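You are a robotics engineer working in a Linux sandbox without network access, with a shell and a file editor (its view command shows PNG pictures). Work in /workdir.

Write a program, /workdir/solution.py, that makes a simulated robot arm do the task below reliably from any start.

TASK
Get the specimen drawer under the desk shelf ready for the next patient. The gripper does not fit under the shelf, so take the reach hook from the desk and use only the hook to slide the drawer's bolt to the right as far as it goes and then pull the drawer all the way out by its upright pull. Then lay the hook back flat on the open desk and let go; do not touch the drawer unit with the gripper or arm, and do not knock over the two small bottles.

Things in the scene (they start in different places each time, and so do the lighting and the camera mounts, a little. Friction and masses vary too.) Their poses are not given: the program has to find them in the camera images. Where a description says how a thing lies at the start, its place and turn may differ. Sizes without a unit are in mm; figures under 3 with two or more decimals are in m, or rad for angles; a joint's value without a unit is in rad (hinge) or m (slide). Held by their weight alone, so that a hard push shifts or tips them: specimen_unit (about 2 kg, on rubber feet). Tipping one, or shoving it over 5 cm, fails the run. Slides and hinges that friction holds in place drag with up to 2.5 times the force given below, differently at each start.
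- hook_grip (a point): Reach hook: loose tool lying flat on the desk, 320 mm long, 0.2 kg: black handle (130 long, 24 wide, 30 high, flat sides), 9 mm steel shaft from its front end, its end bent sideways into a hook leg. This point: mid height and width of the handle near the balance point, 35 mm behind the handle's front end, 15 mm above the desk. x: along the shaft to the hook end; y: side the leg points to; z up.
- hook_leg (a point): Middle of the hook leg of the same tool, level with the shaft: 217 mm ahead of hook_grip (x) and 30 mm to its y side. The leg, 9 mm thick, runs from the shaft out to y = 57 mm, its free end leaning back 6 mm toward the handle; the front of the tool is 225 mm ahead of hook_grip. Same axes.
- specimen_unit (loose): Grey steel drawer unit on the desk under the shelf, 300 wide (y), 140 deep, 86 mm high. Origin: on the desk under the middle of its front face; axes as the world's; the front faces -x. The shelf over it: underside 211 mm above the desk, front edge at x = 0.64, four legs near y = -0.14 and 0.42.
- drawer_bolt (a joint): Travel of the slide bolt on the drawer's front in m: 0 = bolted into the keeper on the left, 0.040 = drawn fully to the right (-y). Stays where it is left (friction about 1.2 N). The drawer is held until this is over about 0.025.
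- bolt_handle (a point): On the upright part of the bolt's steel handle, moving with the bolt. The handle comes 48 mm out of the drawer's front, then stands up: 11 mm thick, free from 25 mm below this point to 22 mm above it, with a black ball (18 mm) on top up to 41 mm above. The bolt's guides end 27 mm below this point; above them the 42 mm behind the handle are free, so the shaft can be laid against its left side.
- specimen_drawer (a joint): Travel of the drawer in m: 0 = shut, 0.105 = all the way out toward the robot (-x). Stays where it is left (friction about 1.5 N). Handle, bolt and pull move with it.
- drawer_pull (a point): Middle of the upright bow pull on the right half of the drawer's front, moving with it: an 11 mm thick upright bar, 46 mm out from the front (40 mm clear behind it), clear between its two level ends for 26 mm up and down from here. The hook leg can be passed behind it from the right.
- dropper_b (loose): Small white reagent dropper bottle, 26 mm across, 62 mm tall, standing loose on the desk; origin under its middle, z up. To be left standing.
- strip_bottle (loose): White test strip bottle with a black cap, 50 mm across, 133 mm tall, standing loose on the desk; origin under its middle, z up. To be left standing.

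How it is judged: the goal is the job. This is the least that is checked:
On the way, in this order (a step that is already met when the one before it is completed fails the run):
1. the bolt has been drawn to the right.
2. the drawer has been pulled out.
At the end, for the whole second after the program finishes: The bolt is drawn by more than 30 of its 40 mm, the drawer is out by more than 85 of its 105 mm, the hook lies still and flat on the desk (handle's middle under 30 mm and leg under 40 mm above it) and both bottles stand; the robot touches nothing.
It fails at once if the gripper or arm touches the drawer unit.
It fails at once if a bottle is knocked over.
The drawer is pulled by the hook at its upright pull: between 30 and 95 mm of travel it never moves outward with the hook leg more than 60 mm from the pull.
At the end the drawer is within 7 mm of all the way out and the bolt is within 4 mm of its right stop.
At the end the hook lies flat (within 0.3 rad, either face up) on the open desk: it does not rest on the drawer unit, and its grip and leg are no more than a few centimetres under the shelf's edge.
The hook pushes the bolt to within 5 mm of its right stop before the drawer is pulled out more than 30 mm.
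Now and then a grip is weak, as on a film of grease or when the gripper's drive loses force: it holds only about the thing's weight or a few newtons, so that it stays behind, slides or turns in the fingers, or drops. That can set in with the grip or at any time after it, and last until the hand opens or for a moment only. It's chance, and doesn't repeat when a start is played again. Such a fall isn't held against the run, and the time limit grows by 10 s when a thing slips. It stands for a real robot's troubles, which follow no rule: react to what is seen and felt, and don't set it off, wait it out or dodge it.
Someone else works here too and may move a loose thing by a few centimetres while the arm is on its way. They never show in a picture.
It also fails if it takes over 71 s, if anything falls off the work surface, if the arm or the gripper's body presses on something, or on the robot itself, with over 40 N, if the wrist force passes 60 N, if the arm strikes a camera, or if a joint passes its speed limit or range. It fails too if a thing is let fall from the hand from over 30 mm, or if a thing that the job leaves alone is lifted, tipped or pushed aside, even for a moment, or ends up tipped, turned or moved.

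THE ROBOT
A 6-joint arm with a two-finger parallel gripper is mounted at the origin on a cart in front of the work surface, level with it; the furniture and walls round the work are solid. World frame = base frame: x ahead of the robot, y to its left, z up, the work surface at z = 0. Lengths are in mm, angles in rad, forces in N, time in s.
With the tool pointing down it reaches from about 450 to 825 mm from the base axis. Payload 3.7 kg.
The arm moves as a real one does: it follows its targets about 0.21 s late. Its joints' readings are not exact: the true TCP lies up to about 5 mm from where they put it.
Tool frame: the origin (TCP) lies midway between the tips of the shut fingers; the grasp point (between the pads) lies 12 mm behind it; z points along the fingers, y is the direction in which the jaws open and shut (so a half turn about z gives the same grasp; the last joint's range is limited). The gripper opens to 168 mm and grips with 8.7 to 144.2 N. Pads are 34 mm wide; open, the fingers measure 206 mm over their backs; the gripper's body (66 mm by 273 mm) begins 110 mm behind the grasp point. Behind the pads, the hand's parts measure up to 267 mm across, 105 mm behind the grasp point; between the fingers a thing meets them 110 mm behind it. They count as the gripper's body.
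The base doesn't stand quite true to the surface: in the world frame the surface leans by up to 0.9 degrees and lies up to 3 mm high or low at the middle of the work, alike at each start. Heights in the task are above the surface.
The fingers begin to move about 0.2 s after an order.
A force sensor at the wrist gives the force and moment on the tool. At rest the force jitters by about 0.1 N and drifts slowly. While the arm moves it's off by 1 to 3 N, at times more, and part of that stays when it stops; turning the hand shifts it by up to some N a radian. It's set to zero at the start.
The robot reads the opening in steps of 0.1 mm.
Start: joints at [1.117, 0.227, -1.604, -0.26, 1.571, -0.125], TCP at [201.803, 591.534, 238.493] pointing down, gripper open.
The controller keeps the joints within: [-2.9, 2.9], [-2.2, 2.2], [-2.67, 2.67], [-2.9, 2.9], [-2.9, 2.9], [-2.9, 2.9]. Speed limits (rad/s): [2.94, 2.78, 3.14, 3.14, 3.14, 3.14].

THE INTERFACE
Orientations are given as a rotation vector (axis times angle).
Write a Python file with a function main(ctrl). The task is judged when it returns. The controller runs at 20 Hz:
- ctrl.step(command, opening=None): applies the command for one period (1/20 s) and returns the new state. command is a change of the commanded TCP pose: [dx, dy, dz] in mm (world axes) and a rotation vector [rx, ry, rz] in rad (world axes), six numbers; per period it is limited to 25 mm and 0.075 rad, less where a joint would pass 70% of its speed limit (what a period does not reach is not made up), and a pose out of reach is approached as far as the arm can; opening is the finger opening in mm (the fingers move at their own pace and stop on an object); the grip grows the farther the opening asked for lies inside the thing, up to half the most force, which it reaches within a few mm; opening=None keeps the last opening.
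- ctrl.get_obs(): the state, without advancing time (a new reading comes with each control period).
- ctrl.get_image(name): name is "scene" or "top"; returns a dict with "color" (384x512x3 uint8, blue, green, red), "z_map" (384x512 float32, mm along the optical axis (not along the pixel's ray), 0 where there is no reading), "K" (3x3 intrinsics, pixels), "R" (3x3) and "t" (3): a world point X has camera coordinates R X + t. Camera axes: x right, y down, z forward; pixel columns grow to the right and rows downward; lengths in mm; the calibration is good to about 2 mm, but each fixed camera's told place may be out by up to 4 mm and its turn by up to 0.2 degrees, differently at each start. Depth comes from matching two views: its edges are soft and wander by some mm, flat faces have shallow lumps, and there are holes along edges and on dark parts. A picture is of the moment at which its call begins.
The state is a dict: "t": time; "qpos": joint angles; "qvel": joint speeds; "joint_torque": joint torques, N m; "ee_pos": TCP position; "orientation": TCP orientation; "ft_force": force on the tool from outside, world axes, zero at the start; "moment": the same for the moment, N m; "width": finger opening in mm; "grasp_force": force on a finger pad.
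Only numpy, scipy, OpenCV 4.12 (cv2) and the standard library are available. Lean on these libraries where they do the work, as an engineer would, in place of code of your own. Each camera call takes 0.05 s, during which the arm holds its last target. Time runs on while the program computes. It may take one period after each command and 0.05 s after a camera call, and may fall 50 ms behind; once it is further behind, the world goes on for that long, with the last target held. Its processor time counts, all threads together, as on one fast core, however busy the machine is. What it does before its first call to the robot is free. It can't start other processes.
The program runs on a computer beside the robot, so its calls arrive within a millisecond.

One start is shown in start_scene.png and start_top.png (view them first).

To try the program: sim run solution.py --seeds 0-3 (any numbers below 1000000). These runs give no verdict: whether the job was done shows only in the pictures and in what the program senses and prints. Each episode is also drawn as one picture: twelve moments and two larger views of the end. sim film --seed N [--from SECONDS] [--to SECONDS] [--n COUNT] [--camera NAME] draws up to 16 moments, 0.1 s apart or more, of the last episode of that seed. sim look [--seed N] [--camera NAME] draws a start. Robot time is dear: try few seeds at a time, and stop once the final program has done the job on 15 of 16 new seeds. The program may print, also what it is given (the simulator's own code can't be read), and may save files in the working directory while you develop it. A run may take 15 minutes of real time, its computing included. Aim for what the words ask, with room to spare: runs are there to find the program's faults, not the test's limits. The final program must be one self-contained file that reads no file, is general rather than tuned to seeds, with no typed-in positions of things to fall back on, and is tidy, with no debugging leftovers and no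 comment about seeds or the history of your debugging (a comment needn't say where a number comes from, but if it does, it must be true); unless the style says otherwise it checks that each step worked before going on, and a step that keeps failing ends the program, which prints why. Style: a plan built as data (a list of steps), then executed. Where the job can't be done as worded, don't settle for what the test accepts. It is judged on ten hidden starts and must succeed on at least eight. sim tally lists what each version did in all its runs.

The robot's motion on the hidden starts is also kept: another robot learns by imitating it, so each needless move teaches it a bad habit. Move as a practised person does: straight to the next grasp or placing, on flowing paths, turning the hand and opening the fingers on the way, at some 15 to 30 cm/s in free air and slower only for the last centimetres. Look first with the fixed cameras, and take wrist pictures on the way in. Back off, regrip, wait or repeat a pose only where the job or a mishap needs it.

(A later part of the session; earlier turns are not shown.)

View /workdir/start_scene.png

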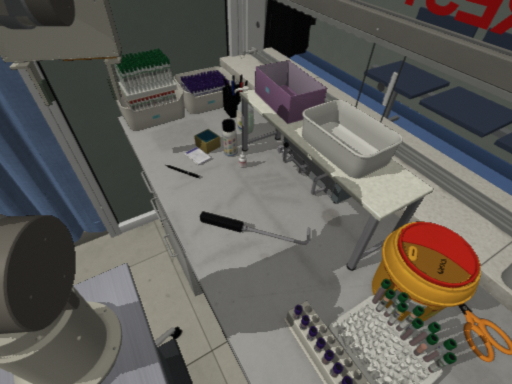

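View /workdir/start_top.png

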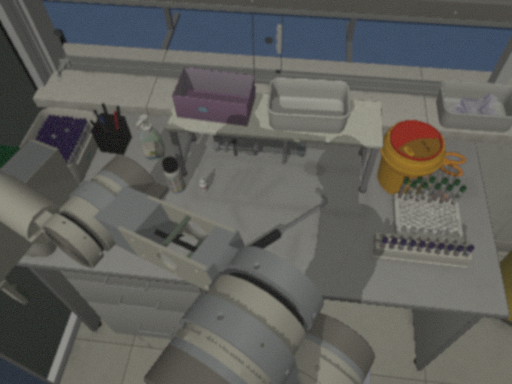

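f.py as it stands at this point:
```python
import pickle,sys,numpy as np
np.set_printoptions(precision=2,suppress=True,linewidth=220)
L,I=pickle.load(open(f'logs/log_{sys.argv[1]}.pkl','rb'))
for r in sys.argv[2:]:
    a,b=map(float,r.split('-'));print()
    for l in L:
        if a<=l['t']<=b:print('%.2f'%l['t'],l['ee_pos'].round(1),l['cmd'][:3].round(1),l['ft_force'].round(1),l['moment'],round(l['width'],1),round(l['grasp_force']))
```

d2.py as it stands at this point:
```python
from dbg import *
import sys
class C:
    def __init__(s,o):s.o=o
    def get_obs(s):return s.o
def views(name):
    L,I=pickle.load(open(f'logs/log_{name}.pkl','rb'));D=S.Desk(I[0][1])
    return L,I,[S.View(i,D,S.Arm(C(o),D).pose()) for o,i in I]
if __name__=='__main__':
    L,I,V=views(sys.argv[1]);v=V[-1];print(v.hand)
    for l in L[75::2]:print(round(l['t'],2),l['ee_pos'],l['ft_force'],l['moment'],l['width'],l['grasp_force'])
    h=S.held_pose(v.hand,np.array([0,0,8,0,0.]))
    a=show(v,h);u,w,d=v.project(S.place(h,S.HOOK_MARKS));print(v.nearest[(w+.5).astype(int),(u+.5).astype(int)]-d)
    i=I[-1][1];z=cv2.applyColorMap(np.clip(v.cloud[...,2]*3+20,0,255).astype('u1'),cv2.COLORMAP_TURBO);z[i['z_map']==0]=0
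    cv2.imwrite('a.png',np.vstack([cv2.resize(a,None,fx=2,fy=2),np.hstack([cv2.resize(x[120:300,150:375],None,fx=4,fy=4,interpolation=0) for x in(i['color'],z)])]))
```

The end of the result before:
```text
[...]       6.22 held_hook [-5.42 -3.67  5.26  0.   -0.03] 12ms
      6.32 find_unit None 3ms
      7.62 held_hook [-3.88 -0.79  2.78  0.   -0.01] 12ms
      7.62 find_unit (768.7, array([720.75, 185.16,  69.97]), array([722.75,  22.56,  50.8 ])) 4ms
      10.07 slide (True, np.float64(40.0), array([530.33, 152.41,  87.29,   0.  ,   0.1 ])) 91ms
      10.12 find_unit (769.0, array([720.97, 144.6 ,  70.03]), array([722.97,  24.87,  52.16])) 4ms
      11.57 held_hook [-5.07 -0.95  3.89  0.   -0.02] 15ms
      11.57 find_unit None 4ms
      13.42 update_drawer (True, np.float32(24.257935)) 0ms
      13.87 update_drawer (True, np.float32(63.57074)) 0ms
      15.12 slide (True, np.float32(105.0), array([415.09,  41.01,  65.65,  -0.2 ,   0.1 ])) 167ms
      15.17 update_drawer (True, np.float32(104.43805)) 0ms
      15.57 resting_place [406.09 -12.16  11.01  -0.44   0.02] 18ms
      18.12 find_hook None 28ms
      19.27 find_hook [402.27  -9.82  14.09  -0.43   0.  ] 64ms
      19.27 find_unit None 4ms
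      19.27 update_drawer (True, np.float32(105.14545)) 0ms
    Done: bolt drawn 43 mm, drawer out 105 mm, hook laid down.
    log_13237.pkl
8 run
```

```bash
cd /workdir; sim film --seed 6 --from 3.6 --to 6.6 --n 16; sim film --seed 5 --from 3.4 --to 5.2 --n 16; python3 f.py 18149 3.6-5.3; python3 f.py 14817 3.9-6.4; cat > d3.py <<'E'
from d2 import *
R=[]
for name,js in (('9116',(1,2,3,4,5,6)),('4859',(2,3,4)),('14817',(4,5)),('6383',(-1,))):
    L,I,V=views(name)
    for j in js:
        c=cv2.resize(I[j][1]['color'][130:330,140:380],None,fx=2,fy=2,interpolation=cv2.INTER_CUBIC);cv2.putText(c,f"{name} {I[j][0]['t']:.2f} z{V[j].hand[2]:.0f}",(5,20),0,.6,(0,255,255));R.append(c)
cv2.imwrite('a.png',np.vstack([np.hstack(R[i:i+4]) for i in(0,4,8)]))
E
python3 d3.py; ls -t pics | head -2
```

View /workdir/a.png

```text
picture: /workdir/pics/part_0_6.png
picture: /workdir/pics/part_1_5.png

3.63 [495.4  92.   32.5] [-0.   0.  -2.9] [-0.7 -0.2 -0.6] [-0.08  0.01 -0.01] 94.0 0
3.68 [495.4  91.9  29. ] [-0.   0.  -2.4] [ 0.1  0.1 -0.3] [-0.08 -0.02  0.01] 94.0 0
3.73 [495.4  91.8  25.6] [-0.   0.  -1.9] [ 0.4 -0.1 -0.6] [-0.06 -0.02 -0.02] 94.0 0
3.78 [495.3  91.7  22.4] [-0.   0.  -1.4] [ 0.1 -0.6 -0.5] [-0.07 -0.01  0.  ] 94.0 0
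3.83 [495.1  91.7  19.5] [-0.   0.  -0.9] [ 0.1 -0.9 -1. ] [-0.08 -0.02  0.01] 94.0 0
3.88 [495.   91.6  17.1] [-0.   0.  -0.4] [ 0.1 -0.4 -0.8] [-0.08  0.   -0.01] 94.0 0
3.93 [495.   91.6  15.3] [0. 0. 0.] [-0.5 -0.9 -0.3] [-0.07 -0.02 -0.  ] 94.0 0
3.98 [495.   91.6  13.9] [0. 0. 0.] [ 0.1 -0.3 -0.2] [-0.08 -0.01 -0.  ] 94.0 0
4.03 [495.   91.6  13.1] [0. 0. 0.] [ 0.1 -0.6 -0.2] [-0.07 -0.01 -0.  ] 94.0 0
4.08 [495.2  91.6  12.7] [0. 0. 0.] [-0.  -0.4 -0.2] [-0.07 -0.02 -0.  ] 94.0 0
4.13 [495.4  91.6  12.6] [0. 0. 0.] [-0.3 -0.2 -0.2] [-0.07 -0.03 -0.  ] 90.7 0
4.18 [495.6  91.6  12.7] [0. 0. 0.] [ 0.  -0.4  0.1] [-0.07 -0.04 -0.  ] 84.4 0
4.23 [495.8  91.6  12.7] [0. 0. 0.] [-0.2 -0.5  0.2] [-0.07 -0.03  0.  ] 77.1 0
4.28 [495.8  91.6  12.7] [0. 0. 0.] [0.4 0.4 0. ] [ 0.01 -0.06 -0.  ] 69.5 0
4.33 [495.8  91.7  12.7] [0. 0. 0.] [0.3 0.3 0.6] [ 0.09 -0.18  0.  ] 61.8 0
4.38 [495.8  91.7  12.6] [0. 0. 0.] [0.5 0.1 1. ] [ 0.08 -0.21  0.01] 54.0 0
4.43 [495.8  91.7  12.5] [0. 0. 0.] [0.6 0.2 1. ] [ 0.08 -0.21  0.01] 46.1 0
4.48 [495.7  91.7  12.4] [0. 0. 0.] [0.4 0.3 0.9] [ 0.08 -0.2   0.01] 38.4 0
4.53 [495.7  91.7  12.3] [0. 0. 0.] [0.3 0.2 0.9] [ 0.07 -0.19  0.  ] 30.7 0
4.58 [495.6  91.6  12.2] [0. 0. 0.] [-12.2   0.5  13.5] [-0.46  2.72 -1.33] 23.8 73
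4.63 [495.7  91.6  12.3] [0. 0. 0.] [-0.5 -0.2  3.4] [-0.09 -0.09 -0.  ] 23.8 72
4.68 [495.7  91.6  12.3] [ 0.  -0.   1.1] [-1.  -0.1  4.3] [-0.08  0.05 -0.02] 23.8 72
4.73 [495.7  91.6  12.3] [ 0.  -0.   2.3] [-0.9  0.   4.5] [-0.08  0.06 -0.01] 23.8 72
4.78 [495.6  91.6  12.3] [ 0.  -0.   3.4] [ 1.4 -0.8  3.5] [-0.22 -0.67  0.03] 23.8 72
4.83 [495.   91.6  12.3] [-0.2 -0.3  4.7] [ 0.8 -0.4  0.4] [-0.26 -0.49  0.04] 23.8 72
4.88 [493.8  91.5  12.9] [-0.4 -0.6  4.8] [-1.   0.3 -4.5] [-0.01  0.05 -0.01] 23.8 72
4.93 [493.   91.4  14.8] [-0.6 -0.8  5. ] [-1.   0.1 -4.6] [-0.    0.06  0.  ] 23.8 72
4.98 [492.8  91.3  18.2] [-0.8 -1.1  5.2] [-0.9  0.1 -4.1] [0.   0.02 0.01] 23.8 72
5.03 [493.   91.   22.8] [-1.  -1.3  4.2] [-0.2  0.9 -3.2] [ 0.03  0.08 -0.04] 23.8 72
5.08 [493.4  90.3  28.2] [-1.2 -1.5  3.3] [-0.1  1.3 -2.4] [-0.04 -0.02  0.02] 23.9 27
5.13 [493.7  89.6  33.6] [-1.4 -1.8  2.3] [ 1.5 -0.1 -1.2] [ 0.01 -0.08  0.01] 23.8 72
5.18 [493.8  88.5  38.8] [-1.5 -1.8  1.3] [ 1.  -0.7 -0.9] [ 0.03 -0.05  0.01] 23.8 72
5.23 [493.4  87.2  43.1] [-1.5 -1.8  1.3] [ 0.4 -0.1 -1.4] [ 0.03 -0.03  0.02] 23.8 72
5.28 [492.4  85.7  46.4] [-1.5 -1.8  1.3] [ 0.4 -0.3 -1.5] [ 0.04 -0.03  0.01] 23.8 72

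3.91 [500.4  -3.9  36.5] [ 0.3 -0.7 -2.7] [-0.6  0.4 -0.5] [ 0.72  0.25 -0.01] 166.0 0
3.96 [500.6  -5.   33. ] [ 0.2 -0.6 -2.2] [ 0.2  0.1 -0.6] [ 0.72  0.25 -0.  ] 166.0 0
4.01 [500.5  -5.9  29.5] [ 0.2 -0.5 -1.7] [-0.4 -0.  -0.4] [ 0.71  0.25 -0.02] 166.0 0
4.06 [500.4  -6.7  26.1] [ 0.1 -0.3 -1.2] [-0.9 -0.2 -0.3] [ 0.72  0.28 -0.03] 166.0 0
4.11 [500.4  -7.3  23.2] [ 0.1 -0.2 -0.8] [-1.1 -0.5 -0.8] [ 0.72  0.28 -0.03] 166.0 0
4.16 [500.5  -7.9  20.9] [ 0.  -0.1 -0.3] [-0.3  0.  -0.9] [ 0.72  0.25 -0.02] 166.0 0
4.21 [500.7  -8.3  19.1] [-0.2  0.2 -0. ] [-0.6 -0.1 -0.4] [ 0.73  0.25 -0.01] 166.0 0
4.26 [500.9  -8.5  17.9] [-0.4  0.3 -0.1] [-0.5 -0.1 -0.4] [ 0.73  0.25 -0.01] 166.0 0
4.31 [501.   -8.5  17. ] [-0.6  0.5 -0.1] [-0.6  0.2 -0.4] [ 0.72  0.25 -0.01] 166.0 0
4.36 [501.1  -8.3  16.7] [-0.8  0.6 -0.2] [-0.7  0.4 -0.4] [ 0.75  0.29 -0.02] 166.0 0
4.41 [501.1  -8.   16.5] [-1.1  0.8 -0.2] [-0.3  0.3  0. ] [0.71 0.2  0.01] 166.0 0
4.46 [500.6  -7.6  16. ] [-1.3  0.9 -0.2] [-0.4  0.5 -0.6] [ 0.72  0.25 -0.01] 165.3 0
4.51 [499.8  -7.1  15.6] [-1.5  1.1 -0.3] [-0.7 -0.2 -0.2] [ 0.71  0.23 -0.01] 163.7 0
4.56 [499.   -6.5  15.4] [-1.5  1.1 -0.3] [-0.7  0.  -0.3] [ 0.68  0.22 -0.01] 161.2 0
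4.61 [498.   -5.8  15.3] [-1.5  1.1 -0.3] [-0.6  0.1  0. ] [ 0.65  0.19 -0.01] 157.7 0
4.66 [497.1  -5.   15.3] [-1.5  1.1 -0.3] [-0.7 -0.2  0.2] [ 0.6   0.17 -0.02] 153.3 0
4.71 [496.   -4.3  15.4] [-1.5  1.1 -0.3] [ 0.  -0.2  0.1] [ 0.64 -0.07  0.04] 147.9 1
4.76 [494.8  -3.4  15.4] [-1.5  1.1 -0.3] [ 0.3 -0.2  0.4] [ 0.54  0.09 -0.  ] 141.8 0
4.81 [493.6  -2.5  15.4] [-1.5  1.1 -0.3] [ 0.4  0.3 -0. ] [0.51 0.08 0.  ] 134.6 0
4.86 [492.2  -1.6  15.2] [-1.5  1.1 -0.3] [ 0.1  0.1 -0.1] [ 0.46  0.07 -0.  ] 127.3 0
4.91 [490.8  -0.6  15. ] [-1.5  1.1 -0.3] [0.4 0.5 0.2] [ 0.38  0.04 -0.01] 119.9 0
4.96 [489.6   0.4  14.9] [-1.5  1.1 -0.3] [0.  0.2 0.2] [ 0.35 -0.   -0.  ] 112.4 0
5.01 [488.5   1.4  14.9] [-1.5  1.1 -0.3] [0.5 0.2 0.2] [ 0.31 -0.02  0.01] 104.8 0
5.06 [487.5   2.4  14.9] [-1.3  1.  -0.2] [0.5 0.1 0.9] [ 0.25 -0.09  0.01] 97.4 0
5.11 [486.2   3.4  14.8] [-1.1  0.8 -0.2] [ 1.2 -0.4 -0.3] [ 0.2  -0.09  0.01] 89.9 0
5.16 [484.8   4.4  14.6] [-0.9  0.7 -0.2] [0.4 0.1 0.1] [ 0.17 -0.07 -0.  ] 82.3 0
5.21 [483.4   5.2  14.3] [-0.7  0.5 -0.1] [-0.2 -0.2  0.2] [ 0.1  -0.08 -0.01] 74.9 0
5.26 [482.   6.  14.] [-0.5  0.4 -0.1] [-0.1  0.1 -0.1] [ 0.06 -0.1  -0.01] 67.3 0
5.31 [480.6   6.7  13.5] [-0.3  0.2 -0.1] [ 0.1  0.  -0.1] [ 0.03 -0.09 -0.01] 59.6 0
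5.36 [479.3   7.4  13. ] [-0.1  0.1 -0. ] [ 0.5  0.1 -0.6] [-0.   -0.07 -0.01] 51.8 0
5.41 [478.3   8.   12.5] [0. 0. 0.] [ 0.2 -0.1 -0.1] [-0.02 -0.07 -0.  ] 44.1 0
5.46 [477.6   8.7  12.2] [0. 0. 0.] [-0.1  0.2  1. ] [ 0.03 -0.05 -0.  ] 36.4 1
5.51 [477.2   9.   12. ] [0. 0. 0.] [0.2 0.  4.5] [ 0.05 -0.08  0.03] 28.6 6
5.56 [477.2   9.2  12.1] [0. 0. 0.] [ 0.6 -0.6  7.9] [-0.19  0.22 -0.05] 23.7 72
5.61 [477.1   9.2  12.1] [0. 0. 0.] [ 0.4 -1.2  5.8] [-0.47 -0.18  0.03] 23.7 72
5.66 [477.1   9.3  12.1] [ 0.  -0.   1.1] [ 0.6 -1.3  5.9] [-0.56 -0.17  0.06] 23.7 72
5.71 [477.    9.4  12.1] [ 0.  -0.   2.3] [ 0.9 -1.2  5.7] [-0.58 -0.28  0.06] 23.7 72
5.76 [476.7   9.5  12.2] [ 0.  -0.   3.4] [ 0.4 -0.4  3.5] [-0.48 -0.28  0.05] 23.7 72
5.81 [476.    9.8  12.3] [-0.   0.9  4.6] [-0.2 -0.3  0.7] [-0.35 -0.16  0.04] 23.7 72
5.86 [475.   10.3  13.1] [-0.1  1.8  4.7] [-0.8  0.3 -3.1] [ 0.06  0.02 -0.01] 23.7 72
5.91 [474.3  10.6  15. ] [-0.1  2.8  4.9] [-0.5 -0.  -3. ] [ 0.02 -0.01  0.  ] 23.7 72
5.96 [473.8  11.   18.1] [-0.1  3.7  5. ] [-0.8 -0.4 -2.5] [-0.05  0.04  0.01] 23.7 72
6.01 [473.9  12.1  22.3] [-0.2  4.7  4. ] [-0.8 -0.7 -2.4] [-0.07  0.01 -0.  ] 23.7 72
6.06 [474.4  14.1  27.2] [-0.2  5.6  3. ] [-0.7 -1.  -1.4] [-0.06 -0.03  0.  ] 23.7 72
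6.11 [474.9  16.8  32.2] [-0.3  6.6  2. ] [-1.5 -1.  -1.1] [-0.08 -0.03 -0.  ] 23.7 72
6.16 [475.4  20.4  36.8] [-0.3  6.6  1. ] [-0.4 -0.7 -1.4] [-0.08 -0.04  0.  ] 23.7 72
6.21 [475.7  25.   40.8] [-0.3  6.6  1. ] [-1.2 -0.5  0.5] [-0.07 -0.05  0.01] 23.7 72
6.26 [475.7  30.5  43.9] [-0.3  6.6  1. ] [-0.3  0.1  0.3] [-0.03 -0.04 -0.01] 23.7 72
6.31 [475.5  36.4  46.1] [-0.3  6.6  1. ] [-0.4 -0.4 -0.7] [ 0.01 -0.03 -0.  ] 23.7 72
6.36 [475.   42.8  47.6] [-0.3  6.6  1. ] [-0.2  0.7 -1. ] [ 0.04 -0.04 -0.  ] 23.7 72
part_1_5.png
part_0_6.png
```

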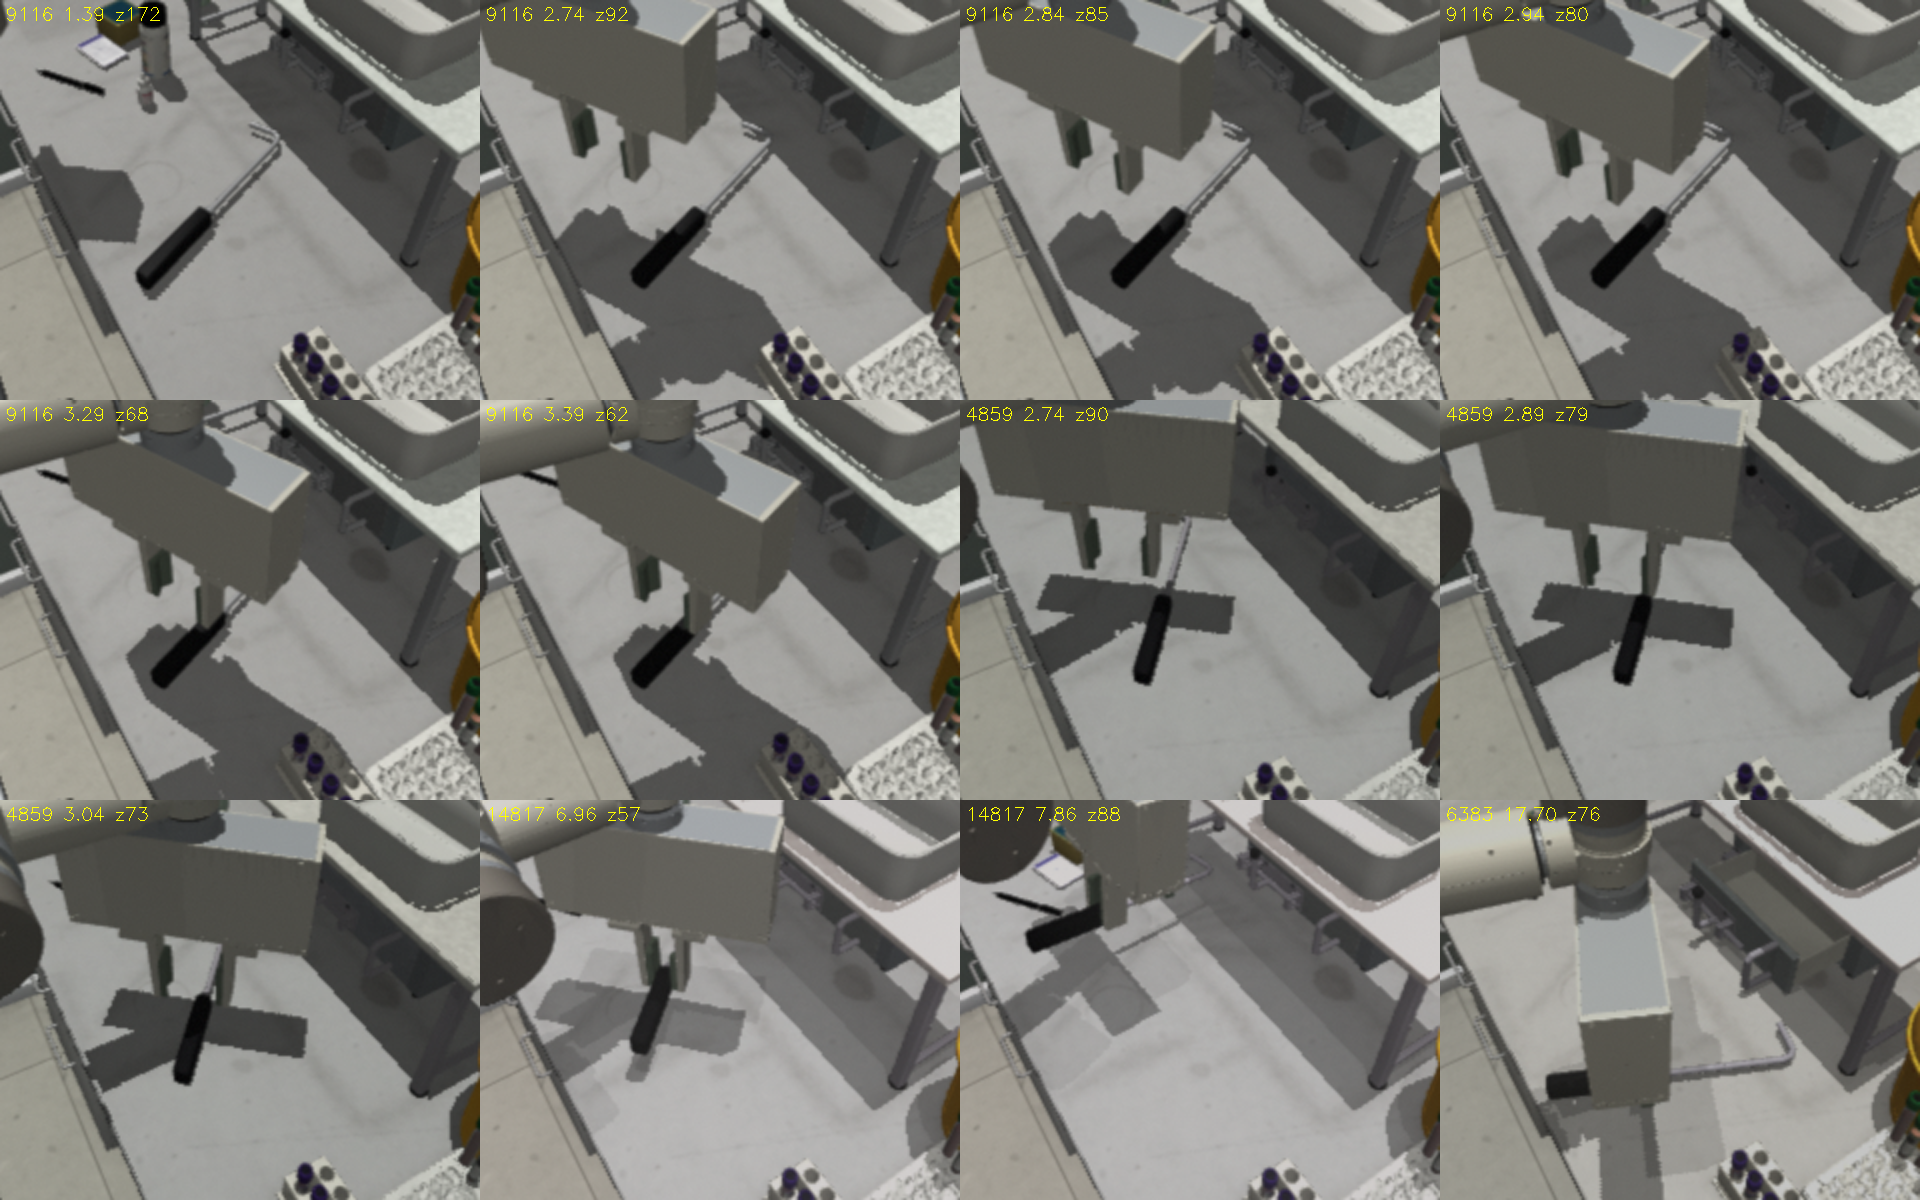

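View /workdir/pics/part_0_6.png

View /workdir/pics/part_1_5.png

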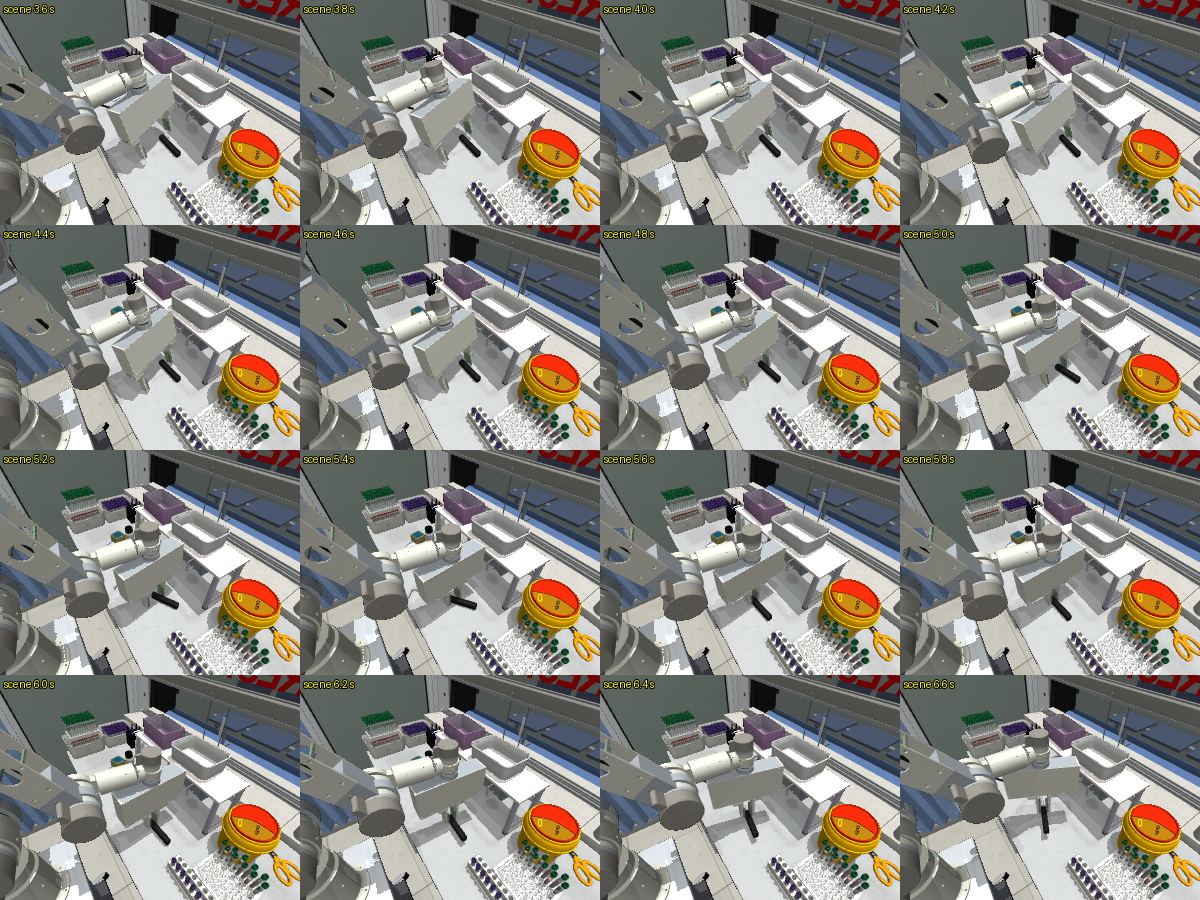

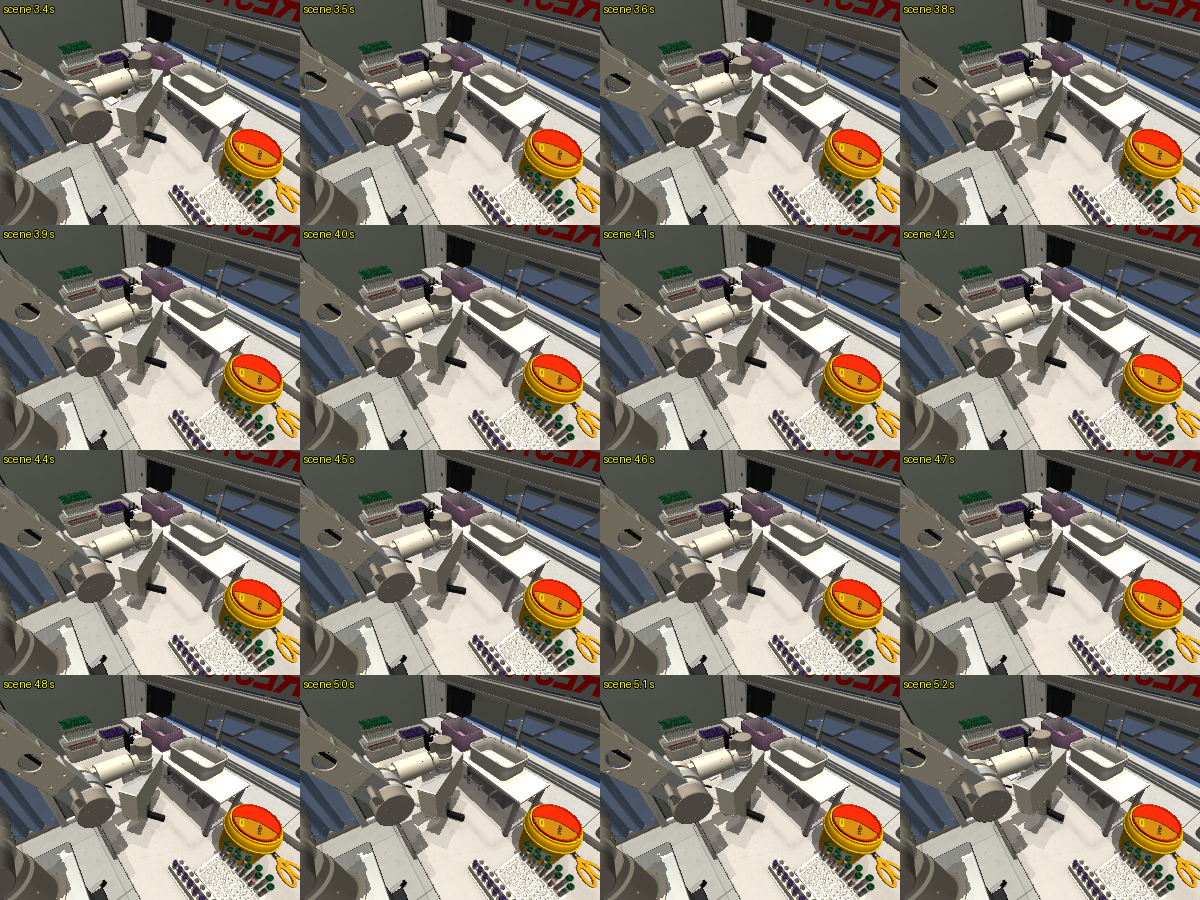

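```bash
cd /workdir; cat > com.py <<'E'
from d2 import *
from scipy.spatial.transform import Rotation as Ro
import glob
for f in sorted(glob.glob('logs/*')):
    L,I=pickle.load(open(f,'rb'))
    j=max(i for i,l in enumerate(L) if l['grasp_force']>3)
    X=Ro.from_rotvec(L[j]['orientation']).as_matrix()[:,0]
    m=lambda a,b,k:np.mean([l[k] for l in L[a:b]],0)
    dM=m(j-14,j-7,'moment')-m(j+2,j+6,'moment');dF=m(j-14,j-7,'ft_force')-m(j+2,j+6,'ft_force')
    a=np.cross(X,[0,0,-1.]);print(f,dF,dM,'d',round(dM@a/-dF[2]*1000),'side',round(dM@X/-dF[2]*1000),L[j-6]['grasp_force'],'min force',[ (round(l['t'],2),round(l['grasp_force'])) for i,l in enumerate(L[:j-30]) if l['grasp_force']<65 and L[i-1]['grasp_force']>65])
E
python3 com.py
```

```text
logs/log_13237.pkl [-0.23  0.18 -1.77] [-0.02 -0.05  0.  ] d -31 side -1 14.142496883869171 min force []
logs/log_14817.pkl [-0.02 -0.01 -1.66] [-0.02 -0.04 -0.  ] d -27 side -4 13.891625851392746 min force [(8.81, 20)]
logs/log_18149.pkl [-0.28  0.11 -2.69] [-0.05 -0.12 -0.  ] d -47 side 3 13.14201906323433 min force [(5.08, 27)]
logs/log_19714.pkl [ 0.19 -0.19 -1.7 ] [-0.03 -0.04 -0.  ] d -28 side -3 13.281318247318268 min force []
logs/log_23012.pkl [-0.2  -0.08 -2.28] [-0.03 -0.05 -0.  ] d -27 side -3 27.693647146224976 min force []
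logs/log_4653.pkl [ 0.12  0.   -1.15] [-0.03 -0.04 -0.01] d -38 side -3 19.23630952835083 min force []
logs/log_4859.pkl [ 0.04  0.1  -1.32] [-0.03 -0.04 -0.  ] d -40 side -7 16.708920300006866 min force []
logs/log_6383.pkl [-0.35 -0.1  -2.03] [-0.03 -0.05 -0.  ] d -30 side 0 13.38761955499649 min force []
logs/log_9116.pkl [-0.13  0.06 -1.89] [-0.01 -0.01  0.  ] d -6 side -3 13.238946050405502 min force []
```

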